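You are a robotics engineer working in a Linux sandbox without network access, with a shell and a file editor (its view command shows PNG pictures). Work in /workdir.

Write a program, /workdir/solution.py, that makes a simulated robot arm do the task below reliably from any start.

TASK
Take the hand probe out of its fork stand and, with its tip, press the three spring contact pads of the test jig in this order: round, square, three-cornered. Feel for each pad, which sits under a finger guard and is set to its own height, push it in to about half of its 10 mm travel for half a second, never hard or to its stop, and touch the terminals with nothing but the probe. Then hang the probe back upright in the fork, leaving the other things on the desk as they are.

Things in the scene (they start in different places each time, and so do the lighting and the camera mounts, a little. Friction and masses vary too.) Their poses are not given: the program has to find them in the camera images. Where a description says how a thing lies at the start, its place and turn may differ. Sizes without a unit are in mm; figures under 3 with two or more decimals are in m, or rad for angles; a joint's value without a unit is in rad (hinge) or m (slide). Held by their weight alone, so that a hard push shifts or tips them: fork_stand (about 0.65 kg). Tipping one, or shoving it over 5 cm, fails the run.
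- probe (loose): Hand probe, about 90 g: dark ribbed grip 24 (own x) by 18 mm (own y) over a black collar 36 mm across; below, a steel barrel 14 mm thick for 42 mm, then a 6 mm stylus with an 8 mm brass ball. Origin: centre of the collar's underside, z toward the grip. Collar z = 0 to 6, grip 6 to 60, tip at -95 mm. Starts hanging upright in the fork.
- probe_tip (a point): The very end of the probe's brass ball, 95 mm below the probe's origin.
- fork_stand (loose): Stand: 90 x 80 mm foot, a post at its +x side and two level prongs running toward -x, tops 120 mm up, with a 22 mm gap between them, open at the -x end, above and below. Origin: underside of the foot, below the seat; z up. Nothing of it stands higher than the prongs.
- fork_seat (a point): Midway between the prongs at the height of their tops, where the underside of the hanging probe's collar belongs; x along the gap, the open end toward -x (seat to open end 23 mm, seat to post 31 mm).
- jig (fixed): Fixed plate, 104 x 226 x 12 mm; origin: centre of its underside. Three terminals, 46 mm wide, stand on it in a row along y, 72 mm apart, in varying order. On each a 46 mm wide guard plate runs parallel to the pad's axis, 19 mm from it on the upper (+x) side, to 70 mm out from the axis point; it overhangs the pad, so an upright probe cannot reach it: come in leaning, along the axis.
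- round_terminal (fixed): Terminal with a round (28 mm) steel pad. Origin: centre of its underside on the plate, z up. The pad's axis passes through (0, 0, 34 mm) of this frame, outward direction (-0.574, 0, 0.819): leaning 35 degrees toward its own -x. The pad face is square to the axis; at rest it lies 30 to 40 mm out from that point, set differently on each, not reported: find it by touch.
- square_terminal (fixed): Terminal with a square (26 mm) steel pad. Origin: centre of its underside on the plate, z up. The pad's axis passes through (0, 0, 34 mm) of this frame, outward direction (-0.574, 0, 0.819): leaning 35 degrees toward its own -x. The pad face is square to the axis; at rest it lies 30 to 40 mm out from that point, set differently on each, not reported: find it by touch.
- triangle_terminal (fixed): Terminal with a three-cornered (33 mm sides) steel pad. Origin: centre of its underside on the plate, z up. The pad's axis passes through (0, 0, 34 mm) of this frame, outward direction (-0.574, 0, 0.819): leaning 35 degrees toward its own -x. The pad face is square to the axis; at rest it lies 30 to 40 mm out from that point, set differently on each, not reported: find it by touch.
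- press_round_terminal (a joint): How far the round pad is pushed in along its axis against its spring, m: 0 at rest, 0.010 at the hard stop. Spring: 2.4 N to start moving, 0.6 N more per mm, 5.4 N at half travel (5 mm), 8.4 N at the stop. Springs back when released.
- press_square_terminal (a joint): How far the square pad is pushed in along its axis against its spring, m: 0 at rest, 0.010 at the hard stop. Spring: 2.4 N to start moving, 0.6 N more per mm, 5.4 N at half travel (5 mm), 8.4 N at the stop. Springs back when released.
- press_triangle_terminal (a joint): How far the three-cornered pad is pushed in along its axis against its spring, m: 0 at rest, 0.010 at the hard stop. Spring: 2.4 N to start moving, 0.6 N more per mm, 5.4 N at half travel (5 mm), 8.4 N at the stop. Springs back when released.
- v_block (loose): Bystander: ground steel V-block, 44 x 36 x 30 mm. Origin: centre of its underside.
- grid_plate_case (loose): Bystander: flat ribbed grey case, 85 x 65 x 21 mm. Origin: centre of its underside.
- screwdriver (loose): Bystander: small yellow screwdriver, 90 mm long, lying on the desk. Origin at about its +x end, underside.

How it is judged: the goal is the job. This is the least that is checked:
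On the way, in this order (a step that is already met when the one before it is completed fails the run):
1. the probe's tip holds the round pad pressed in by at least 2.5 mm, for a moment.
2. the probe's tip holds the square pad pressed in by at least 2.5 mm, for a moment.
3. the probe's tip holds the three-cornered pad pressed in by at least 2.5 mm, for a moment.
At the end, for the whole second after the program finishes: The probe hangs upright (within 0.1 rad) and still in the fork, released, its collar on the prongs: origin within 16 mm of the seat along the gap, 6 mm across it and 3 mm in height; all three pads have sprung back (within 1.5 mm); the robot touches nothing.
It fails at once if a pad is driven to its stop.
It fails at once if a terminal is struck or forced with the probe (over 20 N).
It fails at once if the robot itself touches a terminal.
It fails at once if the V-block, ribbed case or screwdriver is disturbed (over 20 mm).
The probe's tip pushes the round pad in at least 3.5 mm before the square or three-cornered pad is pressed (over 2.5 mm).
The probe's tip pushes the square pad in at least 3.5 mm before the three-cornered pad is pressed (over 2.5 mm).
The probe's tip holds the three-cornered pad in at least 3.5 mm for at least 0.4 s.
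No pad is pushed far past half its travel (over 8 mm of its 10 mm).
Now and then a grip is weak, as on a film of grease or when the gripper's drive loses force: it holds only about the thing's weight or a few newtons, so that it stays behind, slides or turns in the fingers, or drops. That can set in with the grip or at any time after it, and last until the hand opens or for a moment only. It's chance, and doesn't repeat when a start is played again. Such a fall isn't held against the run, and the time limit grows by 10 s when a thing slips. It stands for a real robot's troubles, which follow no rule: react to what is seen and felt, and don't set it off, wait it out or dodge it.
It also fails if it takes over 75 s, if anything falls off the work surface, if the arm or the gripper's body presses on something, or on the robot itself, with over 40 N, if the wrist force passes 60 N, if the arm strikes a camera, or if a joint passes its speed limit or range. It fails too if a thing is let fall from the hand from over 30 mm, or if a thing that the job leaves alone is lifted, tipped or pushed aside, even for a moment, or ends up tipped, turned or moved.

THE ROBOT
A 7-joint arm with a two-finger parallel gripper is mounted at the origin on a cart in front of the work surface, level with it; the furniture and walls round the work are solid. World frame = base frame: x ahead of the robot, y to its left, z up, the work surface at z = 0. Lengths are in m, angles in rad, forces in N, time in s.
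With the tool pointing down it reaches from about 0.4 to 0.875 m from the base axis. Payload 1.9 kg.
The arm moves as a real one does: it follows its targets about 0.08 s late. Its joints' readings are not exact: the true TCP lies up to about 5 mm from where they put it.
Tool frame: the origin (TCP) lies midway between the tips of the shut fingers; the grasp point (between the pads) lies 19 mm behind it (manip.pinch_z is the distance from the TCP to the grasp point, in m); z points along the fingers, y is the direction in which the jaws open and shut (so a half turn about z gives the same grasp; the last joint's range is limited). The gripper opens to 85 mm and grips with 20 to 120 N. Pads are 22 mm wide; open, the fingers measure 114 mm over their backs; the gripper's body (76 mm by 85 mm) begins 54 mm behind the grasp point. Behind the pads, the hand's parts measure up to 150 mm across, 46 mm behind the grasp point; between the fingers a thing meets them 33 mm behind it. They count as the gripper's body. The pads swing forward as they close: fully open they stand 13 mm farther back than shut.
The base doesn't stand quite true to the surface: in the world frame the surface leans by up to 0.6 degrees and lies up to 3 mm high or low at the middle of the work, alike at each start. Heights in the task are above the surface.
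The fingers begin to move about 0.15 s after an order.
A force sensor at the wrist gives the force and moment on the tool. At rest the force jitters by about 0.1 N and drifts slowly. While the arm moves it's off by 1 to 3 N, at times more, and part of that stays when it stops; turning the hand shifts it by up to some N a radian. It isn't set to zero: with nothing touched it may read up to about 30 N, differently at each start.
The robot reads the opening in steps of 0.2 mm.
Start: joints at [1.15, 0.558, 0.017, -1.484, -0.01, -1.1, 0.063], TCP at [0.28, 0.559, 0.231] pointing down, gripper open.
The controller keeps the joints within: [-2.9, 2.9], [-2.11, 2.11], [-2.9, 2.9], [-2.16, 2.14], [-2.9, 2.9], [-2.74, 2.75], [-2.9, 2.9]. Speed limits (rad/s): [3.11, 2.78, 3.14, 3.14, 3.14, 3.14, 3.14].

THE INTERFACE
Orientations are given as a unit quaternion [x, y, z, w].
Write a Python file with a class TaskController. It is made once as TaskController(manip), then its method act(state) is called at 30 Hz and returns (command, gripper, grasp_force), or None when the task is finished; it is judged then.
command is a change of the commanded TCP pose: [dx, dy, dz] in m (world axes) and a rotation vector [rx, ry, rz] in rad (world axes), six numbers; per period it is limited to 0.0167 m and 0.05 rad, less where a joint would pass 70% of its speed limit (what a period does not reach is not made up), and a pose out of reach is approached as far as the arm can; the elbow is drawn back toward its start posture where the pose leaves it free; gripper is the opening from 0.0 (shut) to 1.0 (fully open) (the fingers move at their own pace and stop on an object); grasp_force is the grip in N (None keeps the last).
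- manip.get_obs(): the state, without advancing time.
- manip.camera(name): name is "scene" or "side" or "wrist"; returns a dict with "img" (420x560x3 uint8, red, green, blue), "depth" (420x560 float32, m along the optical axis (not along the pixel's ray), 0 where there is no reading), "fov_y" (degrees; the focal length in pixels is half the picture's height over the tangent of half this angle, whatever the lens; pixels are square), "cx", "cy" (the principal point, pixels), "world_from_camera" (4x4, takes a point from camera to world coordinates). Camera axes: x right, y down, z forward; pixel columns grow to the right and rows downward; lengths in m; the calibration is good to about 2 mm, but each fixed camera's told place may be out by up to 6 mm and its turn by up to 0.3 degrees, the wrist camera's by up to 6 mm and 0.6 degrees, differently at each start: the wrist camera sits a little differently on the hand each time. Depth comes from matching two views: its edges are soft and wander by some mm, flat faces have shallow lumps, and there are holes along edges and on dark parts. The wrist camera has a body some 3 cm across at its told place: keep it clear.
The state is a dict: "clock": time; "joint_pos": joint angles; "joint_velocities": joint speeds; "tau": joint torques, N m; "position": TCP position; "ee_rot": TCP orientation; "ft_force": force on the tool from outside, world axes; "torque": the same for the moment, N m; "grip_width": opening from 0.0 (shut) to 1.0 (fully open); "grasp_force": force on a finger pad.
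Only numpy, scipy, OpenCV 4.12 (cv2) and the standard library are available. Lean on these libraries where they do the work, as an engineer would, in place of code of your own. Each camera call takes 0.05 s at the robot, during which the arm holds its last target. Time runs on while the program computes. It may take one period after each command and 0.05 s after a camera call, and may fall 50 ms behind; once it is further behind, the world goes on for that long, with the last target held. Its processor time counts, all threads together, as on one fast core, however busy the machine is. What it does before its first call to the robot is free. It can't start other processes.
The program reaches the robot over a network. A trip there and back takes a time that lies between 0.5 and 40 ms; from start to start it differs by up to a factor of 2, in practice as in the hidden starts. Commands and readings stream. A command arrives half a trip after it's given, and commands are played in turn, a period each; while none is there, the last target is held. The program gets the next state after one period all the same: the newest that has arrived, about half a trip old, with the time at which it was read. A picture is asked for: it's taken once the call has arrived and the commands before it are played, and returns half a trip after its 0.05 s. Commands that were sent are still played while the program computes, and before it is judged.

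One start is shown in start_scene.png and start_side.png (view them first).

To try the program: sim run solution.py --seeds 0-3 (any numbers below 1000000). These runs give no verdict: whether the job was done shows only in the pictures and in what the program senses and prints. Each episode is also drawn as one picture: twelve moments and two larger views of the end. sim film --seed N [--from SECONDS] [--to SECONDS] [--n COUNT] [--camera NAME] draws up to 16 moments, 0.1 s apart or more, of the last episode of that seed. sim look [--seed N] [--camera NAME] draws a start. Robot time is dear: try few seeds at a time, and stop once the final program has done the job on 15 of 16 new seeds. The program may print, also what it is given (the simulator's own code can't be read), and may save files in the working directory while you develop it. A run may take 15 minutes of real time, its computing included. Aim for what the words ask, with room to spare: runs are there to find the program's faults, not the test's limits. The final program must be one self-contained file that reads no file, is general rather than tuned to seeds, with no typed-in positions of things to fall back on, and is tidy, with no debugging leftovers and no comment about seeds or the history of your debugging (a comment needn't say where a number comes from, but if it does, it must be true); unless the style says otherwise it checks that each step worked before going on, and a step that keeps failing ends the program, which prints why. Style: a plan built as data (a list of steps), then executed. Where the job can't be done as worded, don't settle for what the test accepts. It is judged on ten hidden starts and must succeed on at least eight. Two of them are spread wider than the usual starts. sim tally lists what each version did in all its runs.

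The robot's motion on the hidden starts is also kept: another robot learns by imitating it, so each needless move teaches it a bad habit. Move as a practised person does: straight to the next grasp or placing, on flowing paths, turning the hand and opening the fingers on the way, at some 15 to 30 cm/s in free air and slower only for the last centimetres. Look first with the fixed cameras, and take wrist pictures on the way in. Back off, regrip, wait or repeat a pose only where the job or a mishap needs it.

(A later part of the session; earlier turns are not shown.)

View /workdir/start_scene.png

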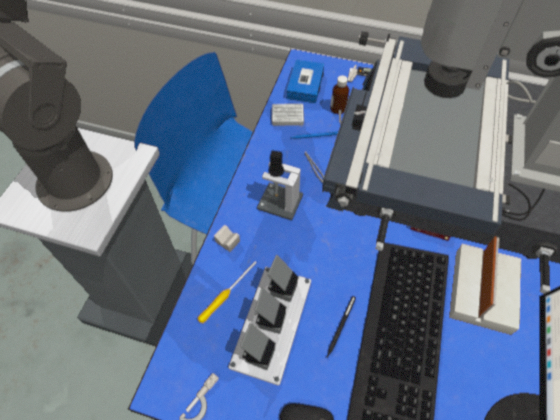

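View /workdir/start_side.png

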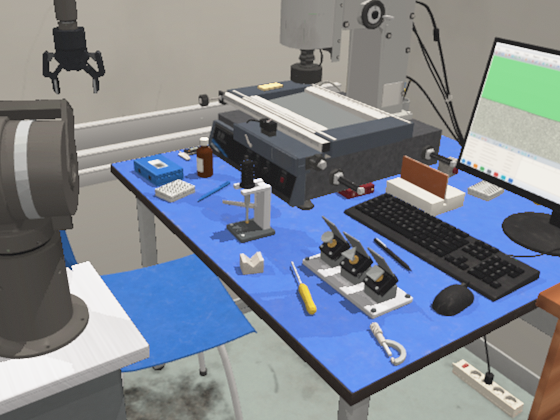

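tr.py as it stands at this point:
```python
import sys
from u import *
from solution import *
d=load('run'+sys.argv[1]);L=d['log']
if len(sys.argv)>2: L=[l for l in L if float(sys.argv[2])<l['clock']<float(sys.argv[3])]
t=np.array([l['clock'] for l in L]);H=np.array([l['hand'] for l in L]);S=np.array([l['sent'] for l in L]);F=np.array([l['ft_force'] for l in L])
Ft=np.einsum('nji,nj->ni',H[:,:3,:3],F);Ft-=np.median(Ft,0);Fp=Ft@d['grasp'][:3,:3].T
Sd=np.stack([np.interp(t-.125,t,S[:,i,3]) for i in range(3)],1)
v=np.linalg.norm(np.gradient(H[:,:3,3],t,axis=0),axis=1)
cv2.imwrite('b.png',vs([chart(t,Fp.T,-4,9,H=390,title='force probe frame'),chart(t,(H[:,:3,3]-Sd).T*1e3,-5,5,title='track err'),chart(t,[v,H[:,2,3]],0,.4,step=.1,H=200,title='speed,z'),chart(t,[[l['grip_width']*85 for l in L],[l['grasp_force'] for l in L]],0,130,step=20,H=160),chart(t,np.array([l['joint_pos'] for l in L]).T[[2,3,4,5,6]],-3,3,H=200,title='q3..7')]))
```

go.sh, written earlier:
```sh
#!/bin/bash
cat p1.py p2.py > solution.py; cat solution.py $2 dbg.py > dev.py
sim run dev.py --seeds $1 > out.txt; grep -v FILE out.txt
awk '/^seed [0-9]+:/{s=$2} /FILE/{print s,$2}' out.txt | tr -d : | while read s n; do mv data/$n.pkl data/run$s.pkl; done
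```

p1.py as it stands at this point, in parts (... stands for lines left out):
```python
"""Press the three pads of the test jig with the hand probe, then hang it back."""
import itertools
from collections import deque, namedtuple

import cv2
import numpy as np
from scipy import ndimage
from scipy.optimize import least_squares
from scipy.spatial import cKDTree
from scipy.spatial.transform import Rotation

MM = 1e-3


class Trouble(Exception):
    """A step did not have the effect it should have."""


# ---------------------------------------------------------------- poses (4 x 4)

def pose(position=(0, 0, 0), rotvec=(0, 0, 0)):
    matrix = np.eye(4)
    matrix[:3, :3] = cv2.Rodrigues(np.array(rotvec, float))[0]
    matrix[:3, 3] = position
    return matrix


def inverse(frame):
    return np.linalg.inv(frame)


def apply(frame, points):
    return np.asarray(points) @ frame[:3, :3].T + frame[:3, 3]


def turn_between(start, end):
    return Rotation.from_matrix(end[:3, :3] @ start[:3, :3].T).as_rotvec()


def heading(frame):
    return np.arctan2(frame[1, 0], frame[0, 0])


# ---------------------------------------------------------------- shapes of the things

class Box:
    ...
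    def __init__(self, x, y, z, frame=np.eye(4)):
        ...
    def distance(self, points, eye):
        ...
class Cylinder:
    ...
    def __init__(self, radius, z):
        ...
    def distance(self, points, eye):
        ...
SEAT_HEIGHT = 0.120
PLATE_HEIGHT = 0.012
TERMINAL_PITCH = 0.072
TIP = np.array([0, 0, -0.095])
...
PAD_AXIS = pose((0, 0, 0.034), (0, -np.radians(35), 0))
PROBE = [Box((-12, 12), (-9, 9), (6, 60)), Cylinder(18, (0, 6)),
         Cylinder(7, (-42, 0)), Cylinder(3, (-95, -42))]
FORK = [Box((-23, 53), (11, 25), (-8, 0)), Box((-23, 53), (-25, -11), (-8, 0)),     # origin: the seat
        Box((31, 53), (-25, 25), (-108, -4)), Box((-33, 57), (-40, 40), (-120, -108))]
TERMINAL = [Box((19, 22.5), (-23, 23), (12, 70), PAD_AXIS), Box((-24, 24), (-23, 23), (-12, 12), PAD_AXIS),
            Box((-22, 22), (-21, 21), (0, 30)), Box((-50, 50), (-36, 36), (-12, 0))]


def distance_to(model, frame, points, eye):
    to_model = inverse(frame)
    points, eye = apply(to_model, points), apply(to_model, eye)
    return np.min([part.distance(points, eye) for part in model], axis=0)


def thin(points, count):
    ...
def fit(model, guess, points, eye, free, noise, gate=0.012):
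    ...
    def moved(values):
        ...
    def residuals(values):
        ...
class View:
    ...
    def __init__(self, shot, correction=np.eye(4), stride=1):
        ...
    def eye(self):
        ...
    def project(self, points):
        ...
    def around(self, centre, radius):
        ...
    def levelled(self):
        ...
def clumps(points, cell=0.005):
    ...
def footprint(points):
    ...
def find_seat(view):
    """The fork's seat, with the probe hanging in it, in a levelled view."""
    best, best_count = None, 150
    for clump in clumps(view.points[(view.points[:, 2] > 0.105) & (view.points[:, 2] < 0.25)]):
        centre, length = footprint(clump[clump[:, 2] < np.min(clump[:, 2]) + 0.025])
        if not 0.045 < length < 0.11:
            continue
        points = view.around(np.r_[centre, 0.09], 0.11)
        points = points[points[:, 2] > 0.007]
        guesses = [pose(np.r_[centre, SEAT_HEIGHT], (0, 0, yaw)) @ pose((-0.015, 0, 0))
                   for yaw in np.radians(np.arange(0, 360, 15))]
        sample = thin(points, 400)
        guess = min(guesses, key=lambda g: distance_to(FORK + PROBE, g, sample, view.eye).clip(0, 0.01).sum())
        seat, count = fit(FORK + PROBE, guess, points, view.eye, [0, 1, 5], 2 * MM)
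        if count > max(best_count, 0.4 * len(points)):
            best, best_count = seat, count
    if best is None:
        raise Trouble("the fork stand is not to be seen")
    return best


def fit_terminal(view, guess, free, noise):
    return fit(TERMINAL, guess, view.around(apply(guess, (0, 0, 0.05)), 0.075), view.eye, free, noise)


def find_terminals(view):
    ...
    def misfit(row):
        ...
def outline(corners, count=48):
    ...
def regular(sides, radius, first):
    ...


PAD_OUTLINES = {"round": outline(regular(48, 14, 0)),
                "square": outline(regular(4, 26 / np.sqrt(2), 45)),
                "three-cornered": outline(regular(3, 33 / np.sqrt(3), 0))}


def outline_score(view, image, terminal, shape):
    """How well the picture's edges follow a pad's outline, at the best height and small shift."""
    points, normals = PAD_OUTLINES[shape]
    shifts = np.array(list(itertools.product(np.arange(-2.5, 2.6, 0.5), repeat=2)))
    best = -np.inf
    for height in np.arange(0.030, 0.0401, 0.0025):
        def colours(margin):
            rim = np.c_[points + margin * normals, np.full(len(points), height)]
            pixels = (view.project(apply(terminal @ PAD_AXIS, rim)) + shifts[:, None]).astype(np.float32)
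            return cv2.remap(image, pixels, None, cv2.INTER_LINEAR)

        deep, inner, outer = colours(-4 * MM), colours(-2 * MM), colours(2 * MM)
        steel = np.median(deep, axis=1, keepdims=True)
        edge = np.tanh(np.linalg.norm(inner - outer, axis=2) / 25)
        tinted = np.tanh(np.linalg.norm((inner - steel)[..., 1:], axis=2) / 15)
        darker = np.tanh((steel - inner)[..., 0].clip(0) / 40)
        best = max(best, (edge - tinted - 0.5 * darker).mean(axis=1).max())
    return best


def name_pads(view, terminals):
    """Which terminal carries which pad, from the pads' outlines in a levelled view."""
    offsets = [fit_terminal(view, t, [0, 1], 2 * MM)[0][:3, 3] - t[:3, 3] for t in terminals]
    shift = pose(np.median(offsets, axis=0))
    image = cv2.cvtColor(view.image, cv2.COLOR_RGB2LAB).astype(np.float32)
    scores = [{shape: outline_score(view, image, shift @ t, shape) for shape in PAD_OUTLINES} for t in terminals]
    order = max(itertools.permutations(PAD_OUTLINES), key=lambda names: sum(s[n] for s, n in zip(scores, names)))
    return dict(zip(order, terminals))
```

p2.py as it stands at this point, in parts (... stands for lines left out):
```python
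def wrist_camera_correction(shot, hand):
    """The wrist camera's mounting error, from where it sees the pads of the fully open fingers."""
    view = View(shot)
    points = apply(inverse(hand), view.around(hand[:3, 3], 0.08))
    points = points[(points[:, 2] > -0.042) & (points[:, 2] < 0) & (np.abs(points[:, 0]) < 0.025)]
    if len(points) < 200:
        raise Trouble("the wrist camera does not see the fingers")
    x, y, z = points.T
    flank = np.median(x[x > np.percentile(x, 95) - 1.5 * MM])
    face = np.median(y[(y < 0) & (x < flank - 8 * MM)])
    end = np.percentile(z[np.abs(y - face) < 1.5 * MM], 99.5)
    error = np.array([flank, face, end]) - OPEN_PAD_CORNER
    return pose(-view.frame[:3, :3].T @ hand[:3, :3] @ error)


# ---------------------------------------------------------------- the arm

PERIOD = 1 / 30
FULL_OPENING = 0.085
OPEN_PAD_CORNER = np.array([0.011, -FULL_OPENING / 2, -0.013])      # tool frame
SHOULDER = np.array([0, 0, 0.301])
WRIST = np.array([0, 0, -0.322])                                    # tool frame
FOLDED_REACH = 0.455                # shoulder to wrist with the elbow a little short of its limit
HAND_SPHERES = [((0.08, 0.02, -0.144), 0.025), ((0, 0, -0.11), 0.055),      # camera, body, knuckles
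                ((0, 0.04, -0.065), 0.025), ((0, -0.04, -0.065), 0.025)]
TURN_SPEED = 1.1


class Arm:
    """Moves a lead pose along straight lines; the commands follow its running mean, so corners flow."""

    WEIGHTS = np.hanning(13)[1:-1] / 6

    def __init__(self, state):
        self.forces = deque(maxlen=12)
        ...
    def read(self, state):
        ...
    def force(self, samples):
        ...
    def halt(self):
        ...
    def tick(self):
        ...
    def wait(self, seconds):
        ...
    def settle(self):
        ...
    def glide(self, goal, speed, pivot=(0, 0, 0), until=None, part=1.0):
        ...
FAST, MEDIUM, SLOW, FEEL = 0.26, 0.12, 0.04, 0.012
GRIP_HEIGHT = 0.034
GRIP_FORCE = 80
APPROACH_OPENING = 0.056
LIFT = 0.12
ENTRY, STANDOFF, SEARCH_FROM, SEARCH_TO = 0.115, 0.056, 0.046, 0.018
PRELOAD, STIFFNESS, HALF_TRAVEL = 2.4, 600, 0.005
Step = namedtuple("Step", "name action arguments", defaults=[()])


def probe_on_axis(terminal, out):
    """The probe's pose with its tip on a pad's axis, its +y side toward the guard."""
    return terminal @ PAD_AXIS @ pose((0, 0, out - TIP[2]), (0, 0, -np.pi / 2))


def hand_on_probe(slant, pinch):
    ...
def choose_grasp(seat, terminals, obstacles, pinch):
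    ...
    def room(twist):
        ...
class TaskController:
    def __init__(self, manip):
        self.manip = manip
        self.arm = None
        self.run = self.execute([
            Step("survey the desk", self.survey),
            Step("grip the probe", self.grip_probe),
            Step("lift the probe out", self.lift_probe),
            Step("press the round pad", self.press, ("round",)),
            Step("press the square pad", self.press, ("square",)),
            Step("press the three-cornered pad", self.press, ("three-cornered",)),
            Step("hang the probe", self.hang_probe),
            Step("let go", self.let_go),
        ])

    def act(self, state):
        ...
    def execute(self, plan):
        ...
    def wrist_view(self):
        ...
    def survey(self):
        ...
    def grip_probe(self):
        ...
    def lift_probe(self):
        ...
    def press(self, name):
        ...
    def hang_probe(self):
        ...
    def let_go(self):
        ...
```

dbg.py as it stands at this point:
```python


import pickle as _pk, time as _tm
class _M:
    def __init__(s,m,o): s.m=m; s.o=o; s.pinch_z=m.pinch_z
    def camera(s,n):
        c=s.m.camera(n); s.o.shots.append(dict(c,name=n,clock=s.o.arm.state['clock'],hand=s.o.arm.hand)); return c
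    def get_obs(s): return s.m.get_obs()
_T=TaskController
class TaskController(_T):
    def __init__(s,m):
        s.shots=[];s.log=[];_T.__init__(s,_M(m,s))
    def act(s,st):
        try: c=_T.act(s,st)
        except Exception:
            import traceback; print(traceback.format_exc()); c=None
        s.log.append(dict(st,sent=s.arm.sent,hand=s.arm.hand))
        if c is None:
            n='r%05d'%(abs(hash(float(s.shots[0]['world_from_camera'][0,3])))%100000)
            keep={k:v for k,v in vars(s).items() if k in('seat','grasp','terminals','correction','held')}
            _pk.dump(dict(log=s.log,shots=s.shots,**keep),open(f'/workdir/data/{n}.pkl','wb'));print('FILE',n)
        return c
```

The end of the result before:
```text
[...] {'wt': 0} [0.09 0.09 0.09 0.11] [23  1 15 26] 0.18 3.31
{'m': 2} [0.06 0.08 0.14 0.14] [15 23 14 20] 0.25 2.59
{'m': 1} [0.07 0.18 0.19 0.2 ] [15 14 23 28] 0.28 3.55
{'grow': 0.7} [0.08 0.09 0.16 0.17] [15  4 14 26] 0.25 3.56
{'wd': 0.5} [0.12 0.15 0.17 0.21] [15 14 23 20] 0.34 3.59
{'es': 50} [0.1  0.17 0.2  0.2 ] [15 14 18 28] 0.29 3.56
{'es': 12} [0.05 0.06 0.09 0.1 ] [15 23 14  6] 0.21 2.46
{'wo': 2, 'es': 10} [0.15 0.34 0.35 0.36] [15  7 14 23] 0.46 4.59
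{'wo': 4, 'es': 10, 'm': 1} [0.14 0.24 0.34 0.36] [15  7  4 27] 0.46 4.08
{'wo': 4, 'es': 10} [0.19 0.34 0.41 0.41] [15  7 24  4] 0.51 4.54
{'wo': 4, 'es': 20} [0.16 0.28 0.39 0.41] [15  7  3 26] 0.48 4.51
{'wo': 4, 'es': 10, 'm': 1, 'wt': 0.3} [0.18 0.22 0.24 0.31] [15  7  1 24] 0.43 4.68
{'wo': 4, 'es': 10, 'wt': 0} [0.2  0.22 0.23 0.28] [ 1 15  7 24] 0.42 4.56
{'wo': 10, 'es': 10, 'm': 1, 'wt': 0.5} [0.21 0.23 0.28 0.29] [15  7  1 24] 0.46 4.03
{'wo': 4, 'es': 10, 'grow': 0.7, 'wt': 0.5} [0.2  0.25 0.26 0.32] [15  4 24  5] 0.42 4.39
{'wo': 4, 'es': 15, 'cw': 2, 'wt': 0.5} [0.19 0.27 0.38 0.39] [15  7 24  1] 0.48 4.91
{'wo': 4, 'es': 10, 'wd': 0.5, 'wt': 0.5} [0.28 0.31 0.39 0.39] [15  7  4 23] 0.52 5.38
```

```bash
cd /workdir; python3 - <<'E'
s=open('p1.py').read()
a=s.index("def outline_score");b=s.index("def name_pads")
s=s[:a]+'''def outline_score(view, image, terminal, shape):
    """How well a Lab picture shows a pad's outline: edges along it and plain steel within it."""
    points, normals = PAD_OUTLINES[shape]
    tangents = np.c_[-normals[:, 1], normals[:, 0]]
    shifts = np.array(list(itertools.product(np.arange(-2.5, 2.6, 0.5), repeat=2)))

    def score(height):
        def colours(offsets):
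            rim = np.c_[points + offsets * MM, np.full(len(points), height)]
            pixels = view.project(apply(terminal @ PAD_AXIS, rim)) + shifts[:, None]
            return cv2.remap(image, pixels.astype(np.float32), None, cv2.INTER_LINEAR)

        face, inner = colours(-4 * normals), colours(-1.5 * normals)
        across = ((inner - colours(1.5 * normals)) ** 2).sum(axis=2)
        along = ((colours(1.5 * tangents) - colours(-1.5 * tangents)) ** 2).sum(axis=2)
        tint = np.linalg.norm((inner - np.median(face, axis=1, keepdims=True))[..., 1:], axis=2)
        dark = (np.percentile(face[..., 0], 20, axis=1, keepdims=True) - inner[..., 0]).clip(0)
        edge = across / (across + 4 * along + 100)
        return (edge - 0.5 * np.tanh(tint / 15) - 0.5 * np.tanh(dark / 40)).mean(axis=1).max()

    return max(score(height) for height in np.linspace(0.030, 0.040, 5))


'''+s[b:]
s=s.replace('''    order = max(itertools.permutations(PAD_OUTLINES), key=lambda names: sum(s[n] for s, n in zip(scores, names)))
    return dict(zip(order, terminals))''','''    totals = {names: sum(score[name] for score, name in zip(scores, names))
              for names in itertools.permutations(PAD_OUTLINES)}
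    second, best = sorted(totals, key=totals.get)[-2:]
    if totals[best] - totals[second] < 0.02:
        raise Trouble("the pads' shapes cannot be told apart")
    return dict(zip(best, terminals))''')
a=s.index("FORK = [");b=s.index("def distance_to")
s=s[:a]+'''FORK = [Box((-23, 49), (11, 25), (-8, 0)), Box((-23, 49), (-25, -11), (-8, 0)),     # origin: the seat
        Box((31, 49), (-25, 25), (-108, -4)), Box((-37, 53), (-40, 40), (-120, -108))]
TERMINAL = [Box((19, 22.5), (-23, 23), (12, 70), PAD_AXIS), Box((-24, 24), (-23, 23), (-12, 12), PAD_AXIS),
            Box((-22, 22), (-21, 21), (0, 30)), Box((-100, 100), (-100, 100), (-12, 0))]   # guard, head, foot, plate


'''+s[b:]
s=s.replace('''    return fit(TERMINAL, guess, view.around(apply(guess, (0, 0, 0.05)), 0.075), view.eye, free, noise)
''','''    """Refine a terminal's pose; returns it and the number of points seen on its guard."""
    points = view.around(apply(guess, (0, 0, 0.05)), 0.08)
    local = apply(inverse(guess), points)
    points = points[(local[:, 2] > -0.006) & (np.abs(local[:, 1]) < 0.036)]
    frame = fit(TERMINAL, guess, points, view.eye, free, noise)[0]
    return frame, int((distance_to(TERMINAL[:1], frame, points, view.eye) < 2 * noise).sum())
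''')
s=s.replace("pose((-0.015, 0, 0))","pose((-0.013, 0, 0))").replace("import deque, namedtuple","import Counter, deque, namedtuple")
s=s.replace('''    """A step did not have the effect it should have."""
''','''    """A step did not have the effect it should have."""


class Slipped(Trouble):
    """The probe is still in the hand, but not firmly."""


class Lost(Trouble):
    """The probe is not where it should be: neither in the hand nor, once let go, in the fork."""
''')
s=s.replace('''def heading(frame):
    return np.arctan2(frame[1, 0], frame[0, 0])
''','''def heading(frame):
    return np.arctan2(frame[1, 0], frame[0, 0])


def frame_along(origin, z, x):
    """The frame with this z axis whose x axis lies as near to x as it can."""
    frame = pose(origin)
    frame[:3, :3] = Rotation.align_vectors([z, x], [(0, 0, 1), (1, 0, 0)], [np.inf, 1])[0].as_matrix()
    return frame


def shifted(frame, shift):
    return pose(shift) @ frame
''')
open('p1.py','w').write(s)
E
cat > p2.py <<'E'


def wrist_camera_correction(shot, hand):
    """The wrist camera's mounting error, from where it sees the pads of the fully open fingers."""
    view = View(shot)
    points = apply(inverse(hand), view.around(hand[:3, 3], 0.08))
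    points = points[(points[:, 2] > -0.042) & (points[:, 2] < 0) & (np.abs(points[:, 0]) < 0.025)]
    if len(points) < 200:
        raise Trouble("the wrist camera does not see the fingers")
    x, y, z = points.T
    flank = np.median(x[x > np.percentile(x, 95) - 1.5 * MM])
    face = np.median(y[(y < 0) & (x < flank - 8 * MM)])
    end = np.percentile(z[np.abs(y - face) < 1.5 * MM], 99.5)
    error = np.array([flank, face, end]) - OPEN_PAD_CORNER
    return pose(-view.frame[:3, :3].T @ hand[:3, :3] @ error)


def off_fork(view, seat, points):
    return points[distance_to(FORK, seat, points, view.eye) > 2 * MM]


def fit_fork(view, seat):
    """The seat's pose from a wrist view, or None if the fork does not show."""
    seat, count = fit(FORK, seat, view.around(seat[:3, 3], 0.14), view.eye, [0, 1, 2, 5], MM, 0.02)
    return seat if count > 400 else None


def fit_hanging_probe(view, seat, guess):
    """The pose of the probe hanging upright in the fork, or None if it does not."""
    points = off_fork(view, seat, view.around(seat[:3, 3], 0.1))
    guess = pose(seat[:3, 3], (0, 0, heading(guess)))
    probe, count = fit(PROBE, guess, points, view.eye, [0, 1, 5], MM, 0.018)
    free = fit(PROBE, probe, points, view.eye, [0, 1, 2, 3, 4], MM, 0.008)[0]
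    along, across, up = np.abs(apply(inverse(seat), free[:3, 3]))
    hangs = count > 250 and along < 0.016 and across < 0.006 and up < 0.003 and free[2, 2] > np.cos(0.08)
    return probe if hangs else None


def fit_held_probe(view, hand, held):
    """The hand's pose in the frame of the probe it holds, or None if no probe shows between the jaws."""
    points = apply(inverse(hand), view.around(hand[:3, 3], 0.16))
    points = points[(np.abs(points[:, 1]) < np.where(points[:, 2] > 0.004, 0.02, 0.009)) & (points[:, 2] > -0.06)]
    eye = apply(inverse(hand), view.eye)

    def refine(guess):
        probe = fit(PROBE, guess, points, eye, [0, 1, 2, 3, 4, 5], MM, 0.008)[0]
        counts = [(distance_to([part], probe, points, eye) < 2 * MM).sum() for part in PROBE]
        return probe, counts

    probe, counts = refine(inverse(held))
    if min(counts[1:3]) < 120 or counts[3] < 20:
        sample = thin(points, 250)
        guesses = [pose((0, 0, -0.019)) @ pose(rotvec=(0, turn, 0)) @ pose((0, 0, slide)) @ STRAIGHT_GRASP
                   for turn in np.radians(np.arange(-20, 91, 5)) for slide in np.arange(0.02, 0.075, 0.01)]
        probe, counts = refine(min(guesses, key=lambda g: distance_to(PROBE, g, sample, eye).clip(0, 0.008).sum()))
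    if sum(counts) < 400:
        return None
    return inverse(frame_along(probe[:3, 3], probe[:3, 2], (0, 1, 0)))


# ---------------------------------------------------------------- the arm

PERIOD = 1 / 30
FULL_OPENING = 0.085
OPEN_PAD_CORNER = np.array([0.011, -FULL_OPENING / 2, -0.013])      # tool frame
SHOULDER = np.array([0, 0, 0.301])
WRIST = np.array([0, 0, -0.322])                                    # tool frame
FOLDED_REACH = 0.455                # shoulder to wrist with the elbow a little short of its limit
HAND_SPHERES = [((0.08, 0.02, -0.144), 0.025), ((0, 0, -0.11), 0.055),      # camera, body, knuckles
                ((0, 0.04, -0.065), 0.025), ((0, -0.04, -0.065), 0.025)]
TURN_SPEED = 1.1


class Arm:
    """Moves a lead pose along straight lines; the commands follow its running mean, so corners flow."""

    WEIGHTS = np.hanning(13)[1:-1] / 6

    def __init__(self, state):
        self.forces = deque(maxlen=12)
        self.read(state)
        self.target = self.sent = self.hand
        self.expected, self.trim = self.hand[:3, 3], np.zeros(3)
        self.opening, self.grip_force = FULL_OPENING, None
        self.holding = False
        self.halt()

    def read(self, state):
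        self.hand = pose(state["position"], Rotation.from_quat(state["ee_rot"]).as_rotvec())
        self.width = state["grip_width"] * FULL_OPENING
        self.squeeze = state["grasp_force"]
        self.forces.append(np.array(state["ft_force"]))

    def force(self, samples):
        return np.mean(list(self.forces)[-samples:], axis=0)

    def earlier_force(self):
        return np.median(list(self.forces)[-10:-3], axis=0)

    def halt(self):
        self.lead = self.target
        self.trail = deque([self.target] * len(self.WEIGHTS), maxlen=len(self.WEIGHTS))

    def update_trim(self):
        """Integrate away the millimetres that the arm strays at low speed; fade out at high speed."""
        lag = self.target[:3, 3] - self.expected
        self.expected = self.expected + 0.22 * lag
        slowness = 1 / (1 + (np.linalg.norm(lag) / 0.012) ** 2)
        self.trim += 0.13 * slowness * (self.expected - self.hand[:3, 3]) - 0.1 * (1 - slowness) * self.trim
        self.trim = self.trim.clip(-0.008, 0.008)

    def tick(self):
        self.update_trim()
        self.trail.append(self.lead)
        trail = np.array(self.trail)
        self.target = pose(self.WEIGHTS @ trail[:, :3, 3],
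                           Rotation.from_matrix(trail[:, :3, :3]).mean(self.WEIGHTS).as_rotvec())
        before, self.sent = self.sent, shifted(self.target, self.trim)
        command = np.r_[self.sent[:3, 3] - before[:3, 3], turn_between(before, self.sent)]
        yield command, self.opening / FULL_OPENING, self.grip_force
        if self.holding and self.width < 0.008:
            raise Lost("the probe has left the hand")

    def wait(self, seconds, until=None):
        for _ in range(round(seconds / PERIOD)):
            yield from self.tick()
            if until and until():
                return True
        return False

    def glide(self, goal, speed, pivot=(0, 0, 0), until=None):
        """Lead the hand to a pose, the tool point pivot going straight; True if until() cut it short."""
        start = self.lead
        origin, end, turn = apply(start, pivot), apply(goal, pivot), turn_between(start, goal)
        length = max(np.linalg.norm(end - origin), np.linalg.norm(goal[:3, 3] - start[:3, 3]))
        seconds = max(length / speed, np.linalg.norm(turn) / TURN_SPEED)
        for share in np.linspace(0, 1, max(round(seconds / PERIOD), 1) + 1)[1:]:
            self.lead = pose(rotvec=turn * share) @ start
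            self.lead[:3, 3] += origin + (end - origin) * share - apply(self.lead, pivot)
            yield from self.tick()
            if until and until():
                return True
        return False


# ---------------------------------------------------------------- the job

FAST, MEDIUM, SLOW, FEEL = 0.26, 0.15, 0.07, 0.014      # m/s
GRIP_HEIGHT = 0.034                                     # of the grasp point, in the probe's frame
GRIP_FORCE = 80
APPROACH_OPENING = 0.056
LIFT = 0.12                                             # of the collar over the seat; the tip clears prongs and guards
ENTRY, STANDOFF, FEEL_FROM, FEEL_TO = 0.115, 0.056, 0.046, 0.019    # of the tip, out along a pad's axis
HALF_TRAVEL, HALF_TRAVEL_FORCE, PAD_STIFFNESS = 0.005, 5.4, 600
TRIES = 3
STRAIGHT_GRASP = frame_along((0, 0, 0), (0, 0, -1), (0, 1, 0))      # jaws along the probe's x; its own inverse

Step = namedtuple("Step", "name action arguments", defaults=[()])


def probe_on_axis(terminal, out):
    """The probe's pose with its tip on a pad's axis, its +y side toward the guard."""
    return terminal @ PAD_AXIS @ pose((0, 0, out - TIP[2]), (0, 0, -np.pi / 2))


def slanted_grasp(slant, pinch):
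    """The hand's pose in the probe's frame: leaning over toward +y, the camera underneath."""
    return pose((0, 0, GRIP_HEIGHT), (-slant, 0, 0)) @ STRAIGHT_GRASP @ pose((0, 0, pinch))


def choose_grasp(terminals, pinch):
    """The least slant with which the elbow can fold far enough for all pads."""
    for slant in np.radians(np.arange(35, 56, 2.5)):
        grasp = slanted_grasp(slant, pinch)
        wrists = [apply(probe_on_axis(terminal, out) @ grasp, WRIST)
                  for terminal in terminals for out in (FEEL_TO, STANDOFF, ENTRY)]
        if np.linalg.norm(wrists - SHOULDER, axis=1).min() > FOLDED_REACH:
            break
    return grasp


def twist_clear(probe, grasp, obstacles):
    """The hanging probe's frame, turned about its axis no more than the hand needs to clear the furniture."""
    def room(twist):
        hands = [probe @ pose(rotvec=(0, 0, twist)) @ grasp @ pose((0, 0, -back)) for back in (0, 0.04, 0.08)]
        gap = min(obstacles.query(apply(hand, centre), distance_upper_bound=0.08)[0] - radius
                  for hand in hands for centre, radius in HAND_SPHERES)
        return min(gap, 0.012) - 0.005 * abs(twist)

    return probe @ pose(rotvec=(0, 0, max(np.radians(np.arange(-30, 31, 5)), key=room)))


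class TaskController:
    def __init__(self, manip):
        self.manip = manip
        self.arm = None
        self.at_terminal = None         # the terminal under whose guard the tip is
        self.take = [Step("grip the probe", self.grip_probe), Step("lift the probe out", self.lift_probe)]
        self.put_back = [Step("hang the probe", self.hang_probe), Step("let go of the probe", self.let_go)]
        presses = [Step(f"press the {shape} pad", self.press, (shape,))
                   for shape in ("round", "square", "three-cornered")]
        self.run = self.execute([Step("survey the desk", self.survey), *self.take, *presses, *self.put_back])

    def act(self, state):
        if self.arm is None:
            self.arm = Arm(state)
        self.arm.read(state)
        return next(self.run, None)

    # ------------------------------------------------------------ running the plan

    def execute(self, plan):
        failures = Counter()
        while plan:
            step = plan[0]
            try:
                yield from step.action(*step.arguments)
                plan = plan[1:]
            except Trouble as trouble:
                failures[step.name] += 1
                print(f"Could not {step.name}: {trouble}.")
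                if failures[step.name] == TRIES:
                    print(f"Giving up after {TRIES} tries.")
                    return
                plan = self.mended(plan, trouble)
        print("Pressed the three pads and hung the probe back.")

    def mended(self, plan, trouble):
        """The rest of the plan, with what it takes to try the failed first step again."""
        if not isinstance(trouble, (Slipped, Lost)):
            return plan
        rest = list(itertools.dropwhile(lambda step: step in self.take, plan))
        if isinstance(trouble, Slipped):
            return self.put_back + self.take + rest
        self.arm.holding = False
        return self.take + rest

    # ------------------------------------------------------------ looking

    def wrist_view(self):
        return View(self.manip.camera("wrist"), self.correction, stride=2)

    @property
    def tip(self):
        return apply(inverse(self.held), TIP)

    def see_held_probe(self, view):
        held = fit_held_probe(view, view.frame @ inverse(self.mount), self.held)
        if held is None:
            raise Lost("the probe does not show between the fingers")
        self.held = held

    def check_grip(self, view):
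        """Measure how the probe sits in the hand; a little play is allowed for, more calls for a new grip."""
        self.see_held_probe(view)
        change = self.grasp @ inverse(self.held)
        slide = np.linalg.norm(apply(change, (0, 0, GRIP_HEIGHT)) - (0, 0, GRIP_HEIGHT))
        turn = np.arccos(min(change[2, 2], 1))
        if slide > 0.009 or turn > np.radians(6):
            raise Slipped(f"the probe has slid {slide / MM:.0f} mm and turned {np.degrees(turn):.0f} degrees")

    def see_terminals(self, view):
        """Correct the terminals that show well in a wrist view, and move the others along with them."""
        seen = {}
        for shape, guess in self.terminals.items():
            frame, count = fit_terminal(view, guess, [0, 1, 2, 5], MM)
            if count > 150 and np.linalg.norm((frame - guess)[:3, 3]) < 0.012 and turn_size(guess, frame) < 0.15:
                seen[shape] = frame
        if seen:
            shift = np.mean([(frame - self.terminals[shape])[:3, 3] for shape, frame in seen.items()], axis=0)
            self.terminals = {shape: seen.get(shape, shifted(t, shift)) for shape, t in self.terminals.items()}

    # ------------------------------------------------------------ the steps

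    def survey(self):
        yield from self.arm.tick()
        scene, side, wrist = (self.manip.camera(name) for name in ("scene", "side", "wrist"))
        self.correction = wrist_camera_correction(wrist, self.arm.hand)
        self.mount = inverse(self.arm.hand) @ wrist["world_from_camera"] @ self.correction
        scene, side = View(scene).levelled(), View(side).levelled()
        self.seat = self.hanging = find_seat(scene)
        self.terminals = name_pads(side, find_terminals(scene))
        self.grasp = choose_grasp(self.terminals.values(), self.manip.pinch_z)
        apart = np.linalg.norm(scene.points[:, :2] - self.seat[:2, 3], axis=1) > 0.06
        self.obstacles = cKDTree(scene.points[apart & (scene.points[:, 2] > 0.1)])

    def grip_probe(self):
        arm = self.arm
        arm.opening = APPROACH_OPENING
        goal = twist_clear(self.hanging, self.grasp, self.obstacles) @ self.grasp
        yield from arm.glide(goal @ pose((0, 0, -0.085)), FAST)
        yield from arm.glide(goal @ pose((0, 0, -0.05)), MEDIUM)
        view = self.wrist_view()
        seat = fit_fork(view, self.seat)
        if seat is None:
            raise Trouble("the fork does not show in the wrist camera")
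        self.terminals = {shape: shifted(t, (seat - self.seat)[:3, 3]) for shape, t in self.terminals.items()}
        self.seat = seat
        probe = fit_hanging_probe(view, seat, self.hanging)
        if probe is None:
            raise Lost("the probe does not hang in the fork")
        self.hanging = twist_clear(probe, self.grasp, self.obstacles)
        goal = self.hanging @ self.grasp
        yield from arm.glide(goal @ pose((0, 0, -0.015)), MEDIUM)
        yield from arm.glide(goal, SLOW)
        yield from arm.wait(0.2)
        arm.opening, arm.grip_force = 0, GRIP_FORCE
        yield from arm.wait(1.0, until=lambda: arm.width < 0.03 and arm.squeeze > GRIP_FORCE / 2)
        if not 0.015 < arm.width < 0.032:
            raise Trouble(f"the fingers stand {arm.width / MM:.0f} mm apart")
        self.held, arm.holding = self.grasp, True

    def lift_probe(self):
        arm = self.arm
        start = arm.lead
        yield from arm.glide(shifted(start, (0, 0, 0.012)), SLOW)
        yield from arm.glide(shifted(start, (0, 0, LIFT)), 0.2)
        view = self.wrist_view()
        seat = fit_fork(view, self.seat)
        self.seat = self.seat if seat is None else seat
        self.check_grip(view)
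        self.see_terminals(view)

    def move_tip(self, shape, out, speed, until=None):
        goal = probe_on_axis(self.terminals[shape], out) @ self.held
        return (yield from self.arm.glide(goal, speed, self.tip, until))

    def press(self, shape):
        arm = self.arm
        if self.at_terminal is None:
            yield from self.move_tip(shape, ENTRY, FAST)
            view = self.wrist_view()
            self.check_grip(view)
            self.see_terminals(view)
            yield from self.move_tip(shape, 0.07, MEDIUM)
        else:
            yield from self.move_tip(shape, STANDOFF, MEDIUM)
        self.at_terminal = shape
        yield from self.move_tip(shape, FEEL_FROM + 0.003, SLOW)
        view = self.wrist_view()
        self.check_grip(view)
        self.see_terminals(view)
        yield from self.move_tip(shape, FEEL_FROM, SLOW / 2)
        fault = yield from self.feel_and_push(shape)
        yield from self.move_tip(shape, STANDOFF, SLOW)
        if fault:
            raise fault

    def feel_and_push(self, shape):
        """Advance until the pad's preload is felt, push on to half travel and hold; returns what went wrong."""
        arm = self.arm
        axis = self.terminals[shape] @ PAD_AXIS

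        def tip_out():
            return apply(inverse(axis) @ arm.hand, self.tip)[2]

        def touched():
            return tip_out() < FEEL_FROM - 0.001 and (arm.force(2) - arm.earlier_force()) @ axis[:3, 2] > 1.7

        if not (yield from self.move_tip(shape, FEEL_TO, FEEL, touched)):
            return Trouble("no pad was felt")
        surface, unloaded = tip_out(), arm.earlier_force()

        def load():
            return (arm.force(3) - unloaded) @ axis[:3, 2]

        yield from self.move_tip(shape, surface - HALF_TRAVEL, FEEL)
        yield from arm.wait(0.45)
        if abs(load() - HALF_TRAVEL_FORCE) > 0.7:
            depth = surface - tip_out() + (HALF_TRAVEL_FORCE - load()) / PAD_STIFFNESS
            yield from self.move_tip(shape, surface - np.clip(depth, 0.003, 0.007), FEEL)
            yield from arm.wait(0.35)
        loads = []
        for _ in range(11):
            yield from arm.tick()
            loads.append(load())
        if np.mean(loads) < HALF_TRAVEL_FORCE - 0.9:
            return Slipped(f"the probe pushes with only {np.mean(loads):.1f} N")
        print(f"The {shape} pad was held {(surface - tip_out()) / MM:.1f} mm in with {np.mean(loads):.1f} N.")
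        return None

    def leave_jig(self):
        """Draw the probe out from under the guard, until its tip is higher than the guards and the prongs."""
        arm = self.arm
        if self.at_terminal is not None:
            axis = self.terminals[self.at_terminal] @ PAD_AXIS
            out = apply(inverse(axis) @ arm.lead @ inverse(self.grasp), TIP)[2]
            yield from arm.glide(shifted(arm.lead, (ENTRY - out) * axis[:3, 2]), 0.2)
            self.at_terminal = None
        short = self.seat[2, 3] + LIFT + TIP[2] - apply(arm.lead, self.tip)[2]
        if short > 0.01:
            yield from arm.glide(shifted(arm.lead, (0, 0, short)), MEDIUM)

    def hang_probe(self):
        arm = self.arm
        self.hanging = pose(self.seat[:3, 3], (0, 0, heading(self.hanging)))

        def lower_to(height, speed, until=None):
            return (yield from arm.glide(shifted(self.hanging, (0, 0, height)) @ self.held, speed, self.tip, until))

        def touched():
            return (arm.force(2) - arm.earlier_force())[2] > 2.5

        def height():
            return (arm.hand @ inverse(self.held) - self.seat)[2, 3]

        yield from self.leave_jig()
        for _ in range(TRIES):
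            yield from lower_to(LIFT, FAST)
            yield from lower_to(LIFT - 0.012, SLOW)
            before = self.tip
            self.see_held_probe(self.wrist_view())
            if np.linalg.norm(self.tip - before) < 0.004:
                break
        yield from lower_to(0.02, MEDIUM)
        yield from lower_to(0.005, SLOW)
        if (yield from lower_to(-0.006, FEEL, touched)):
            arm.halt()
        else:
            self.see_held_probe(self.wrist_view())
        if abs(height()) > 0.005:
            raise Trouble(f"the collar stands {height() / MM:.0f} mm over the prongs")

    def let_go(self):
        arm = self.arm
        arm.holding, arm.opening = False, APPROACH_OPENING
        if not (yield from arm.wait(1.0, until=lambda: arm.width > 0.03)):
            raise Trouble("the fingers do not open")
        yield from arm.glide(arm.lead @ pose((0, 0, -0.07)), MEDIUM)
        yield from arm.wait(0.35)
        view = self.wrist_view()
        seat = fit_fork(view, self.seat)
        if seat is None or fit_hanging_probe(view, seat, self.hanging) is None:
            raise Lost("the probe does not hang upright in the fork")
E
sed -i 's/^def heading(frame):/def turn_size(start, end):\n    return np.linalg.norm(turn_between(start, end))\n\n\ndef heading(frame):/' p1.py
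python3 - <<'E'
s=open('/workdir/dbg.py').read()
s=s.replace("s.o.arm.state['clock']","s.o.clock").replace("        try: c=","        s.clock=st['clock']\n        try: c=").replace("sent=s.arm.sent","sent=s.arm.target,trim=s.arm.trim.copy()").replace("'held')","'held','mount','hanging')")
s+='''    def see_held_probe(s,v):
        _T.see_held_probe(s,v); e=s.grasp@inverse(s.held)
        print('  %.1f held'%s.clock,(e[:3,3]*1e3).round(1),((apply(e,TIP)-TIP)*1e3).round(1))
    def see_terminals(s,v):
        o=s.terminals; _T.see_terminals(s,v)
        print('       term',*[((s.terminals[k]-o[k])[:3,3]*1e3).round(1) for k in o])
    def lift_probe(s):
        print('  %.1f slant %.0f probe-seat'%(s.clock,np.degrees(np.arccos(-s.grasp[2,2]))),(apply(inverse(s.seat),s.hanging[:3,3])*1e3).round(1),'yaw %.0f'%np.degrees(heading(s.hanging)-heading(s.seat)),'width %.1f'%(s.arm.width*1e3),s.seat[:3,3].round(3))
        yield from _T.lift_probe(s)
    def let_go(s):
        print('  %.1f seated'%s.clock,(apply(inverse(s.seat)@s.arm.hand@inverse(s.held),(0,0,0))*1e3).round(1))
        yield from _T.let_go(s)
'''
open('/workdir/dbg.py','w').write(s)
E
./go.sh 0-3; python3 tr.py 0
```

View /workdir/b.png

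```text
seed 0: ran (21.92 s, 0.23 s of it while the program computed)
  peaks (forces smoothed over 0.04 s; joint_speed as a share of its limit): {'wrist_N': 29.26, 'joint_speed': 0.23}
  printed:
      3.2 slant 45 probe-seat [-1.3  0.1  0. ] yaw 2 width 22.7 [0.425 0.185 0.115]
      3.9 held [-0.4 -0.1 -0.8] [-0.8 -0.7 -0.8]
           term [0. 0. 0.] [0. 0. 0.] [0. 0. 0.]
      5.2 held [-0.3 -0.1 -0.9] [-0.5 -0.5 -0.9]
           term [6.3 2.1 0.5] [6.1 0.8 0.8] [6.6 3.5 0.2]
      5.8 held [-0.2 -0.  -0.9] [-0.9 -0.3 -0.9]
           term [-0.5  0.1  1.4] [0.4 0.1 0.7] [ 0.6 -1.3  1. ]
    The round pad was held 4.8 mm in with 5.3 N.
      8.9 held [-0.1 -0.  -0.8] [-0.9 -0.5 -0.8]
           term [ 0.5 -0.  -0.6] [ 0.5  0.2 -0.7] [ 0.4  1.3 -0.7]
    The square pad was held 6.9 mm in with 5.8 N.
      13.3 held [-0.3 -0.1 -0.9] [-0.4 -0.4 -0.9]
           term [-0.9 -0.5  1. ] [-1.   1.3  1. ] [-0.6 -0.   1.1]
    The three-cornered pad was held 5.7 mm in with 5.7 N.
      18.0 held [-0.5  0.  -1. ] [-0.7 -0.3 -1. ]
      19.5 seated [-1.2 -2.1  0.6]
    Pressed the three pads and hung the probe back.
seed 1: ran (21.01 s, 0.21 s of it while the program computed)
  peaks (forces smoothed over 0.04 s; joint_speed as a share of its limit): {'wrist_N': 33.8, 'joint_speed': 0.22}
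  printed:
      3.5 slant 35 probe-seat [-1.  -0.1  0. ] yaw 4 width 22.7 [0.47  0.107 0.116]
      4.2 held [ 0.  -1.4 -2.3] [ 0.5 -0.7 -2.3]
           term [ 3.6  2.6 -0.3] [ 2.8  2.  -0.5] [ 4.   3.5 -0.6]
      5.4 held [-0.1 -1.4 -2.3] [-0.3 -0.7 -2.3]
           term [0.5 0.2 0.9] [0.8 0.7 1.1] [0.3 1.1 1.1]
      6.1 held [-0.  -1.4 -2.2] [-0.3 -0.6 -2.2]
           term [0.2 0.1 0.2] [ 0.7 -1.4  0.2] [ 0.2 -0.3  0.5]
    The round pad was held 7.4 mm in with 5.4 N.
      10.2 held [ 0.1 -1.1 -1.4] [ 0.2  2.6 -1.3]
           term [-0.8 -2.  -0.1] [-1.5  0.  -0. ] [-1.2 -0.6 -0. ]
    The square pad was held 4.8 mm in with 5.2 N.
      13.2 held [ 0.1 -1.1 -1.3] [-0.2  2.6 -1.3]
           term [0.1 0.3 0.1] [-0.1  0.8  0.1] [ 0.2  0.1 -0.1]
    The three-cornered pad was held 4.8 mm in with 5.4 N.
      17.0 held [ 0.2 -0.9 -1.4] [-0.3  2.8 -1.4]
      18.6 seated [-1.1 -0.7 -0. ]
    Pressed the three pads and hung the probe back.
seed 2: ran (21.26 s, 0.23 s of it while the program computed)
  peaks (forces smoothed over 0.04 s; joint_speed as a share of its limit): {'wrist_N': 35.15, 'joint_speed': 0.19}
  printed:
      3.2 slant 35 probe-seat [ 2.7 -0.2  0. ] yaw -3 width 22.7 [0.431 0.181 0.116]
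      3.9 held [ 0.1 -0.  -1.9] [ 2.2 -0.3 -1.8]
           term [ 3.6 -1.   0.5] [ 3.6 -1.   0.5] [ 3.6 -1.   0.5]
      5.3 held [ 0.1 -0.  -1.7] [ 1.1 -0.1 -1.7]
           term [ 0.6 -1.5  0.9] [-0.4 -1.2  1.3] [0.  1.2 1.9]
      6.0 held [ 0.2 -0.1 -1.8] [ 1.2 -0.3 -1.8]
           term [ 0.4 -2.1 -0.5] [-0.3 -0.  -0.1] [-0.4  1.3 -0.3]
    The round pad was held 4.2 mm in with 5.7 N.
      9.5 held [-0.1 -0.1 -1.9] [ 1.4 -0.4 -1.9]
           term [-0.1 -0.7 -0.5] [-0.4  0.2 -0.5] [-0.2 -0.5 -0.3]
    The square pad was held 4.5 mm in with 5.3 N.
      13.0 held [ 0.1 -0.  -1.7] [ 1.7 -0.2 -1.7]
           term [0.4 0.1 0.6] [0.5 0.1 0.4] [ 0.4 -1.1  0.5]
    The three-cornered pad was held 4.0 mm in with 5.2 N.
      17.3 held [-0.1  0.  -1.8] [ 1.2 -0.1 -1.8]
      18.9 seated [-1.3 -0.6  0.3]
    Pressed the three pads and hung the probe back.
seed 3: ran (21.38 s, 0.25 s of it while the program computed)
  peaks (forces smoothed over 0.04 s; joint_speed as a share of its limit): {'wrist_N': 33.2, 'joint_speed': 0.19}
  printed:
      3.5 slant 43 probe-seat [8.  0.1 0. ] yaw 8 width 22.7 [0.434 0.102 0.116]
      4.2 held [-0.4 -2.7 -1.9] [ 0.2 -3.3 -1.9]
           term [4.  1.4 0. ] [4.  1.4 0. ] [4.  1.4 0. ]
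      5.8 held [-0.4 -2.7 -2. ] [-0.6 -3.5 -2. ]
           term [ 0.5 -2.   1.2] [ 0.5 -2.   1.2] [ 0.5 -2.   1.2]
      6.5 held [-0.1 -2.7 -1.9] [-1.  -3.3 -1.9]
           term [1.2 1.9 0.2] [0.8 2.4 0.2] [-0.4  2.8  0.2]
    The round pad was held 5.7 mm in with 5.2 N.
      9.6 held [-0.1 -2.7 -2. ] [-0.6 -3.2 -2. ]
           term [ 0.1  0.2 -0.3] [ 0.4  0.9 -0.3] [ 1.3  0.1 -0.2]
    The square pad was held 4.2 mm in with 5.1 N.
      12.7 held [-0.3 -2.7 -2.1] [-0.7 -3.2 -2.1]
           term [ 0.6  2.5 -0.5] [-0.   0.  -0.4] [ 0.3 -0.  -0.4]
    The three-cornered pad was held 4.7 mm in with 5.0 N.
      17.4 held [-0.4 -2.7 -2.2] [ 0.3 -3.3 -2.2]
      19.0 seated [-0.8 -1.  -0.1]
    Pressed the three pads and hung the probe back.
seed 0 drawn, picture: /workdir/pics/film_36_0.png
seed 1 drawn, picture: /workdir/pics/film_36_1.png
seed 2 drawn, picture: /workdir/pics/film_36_2.png
seed 3 drawn, picture: /workdir/pics/film_36_3.png
4 run
```

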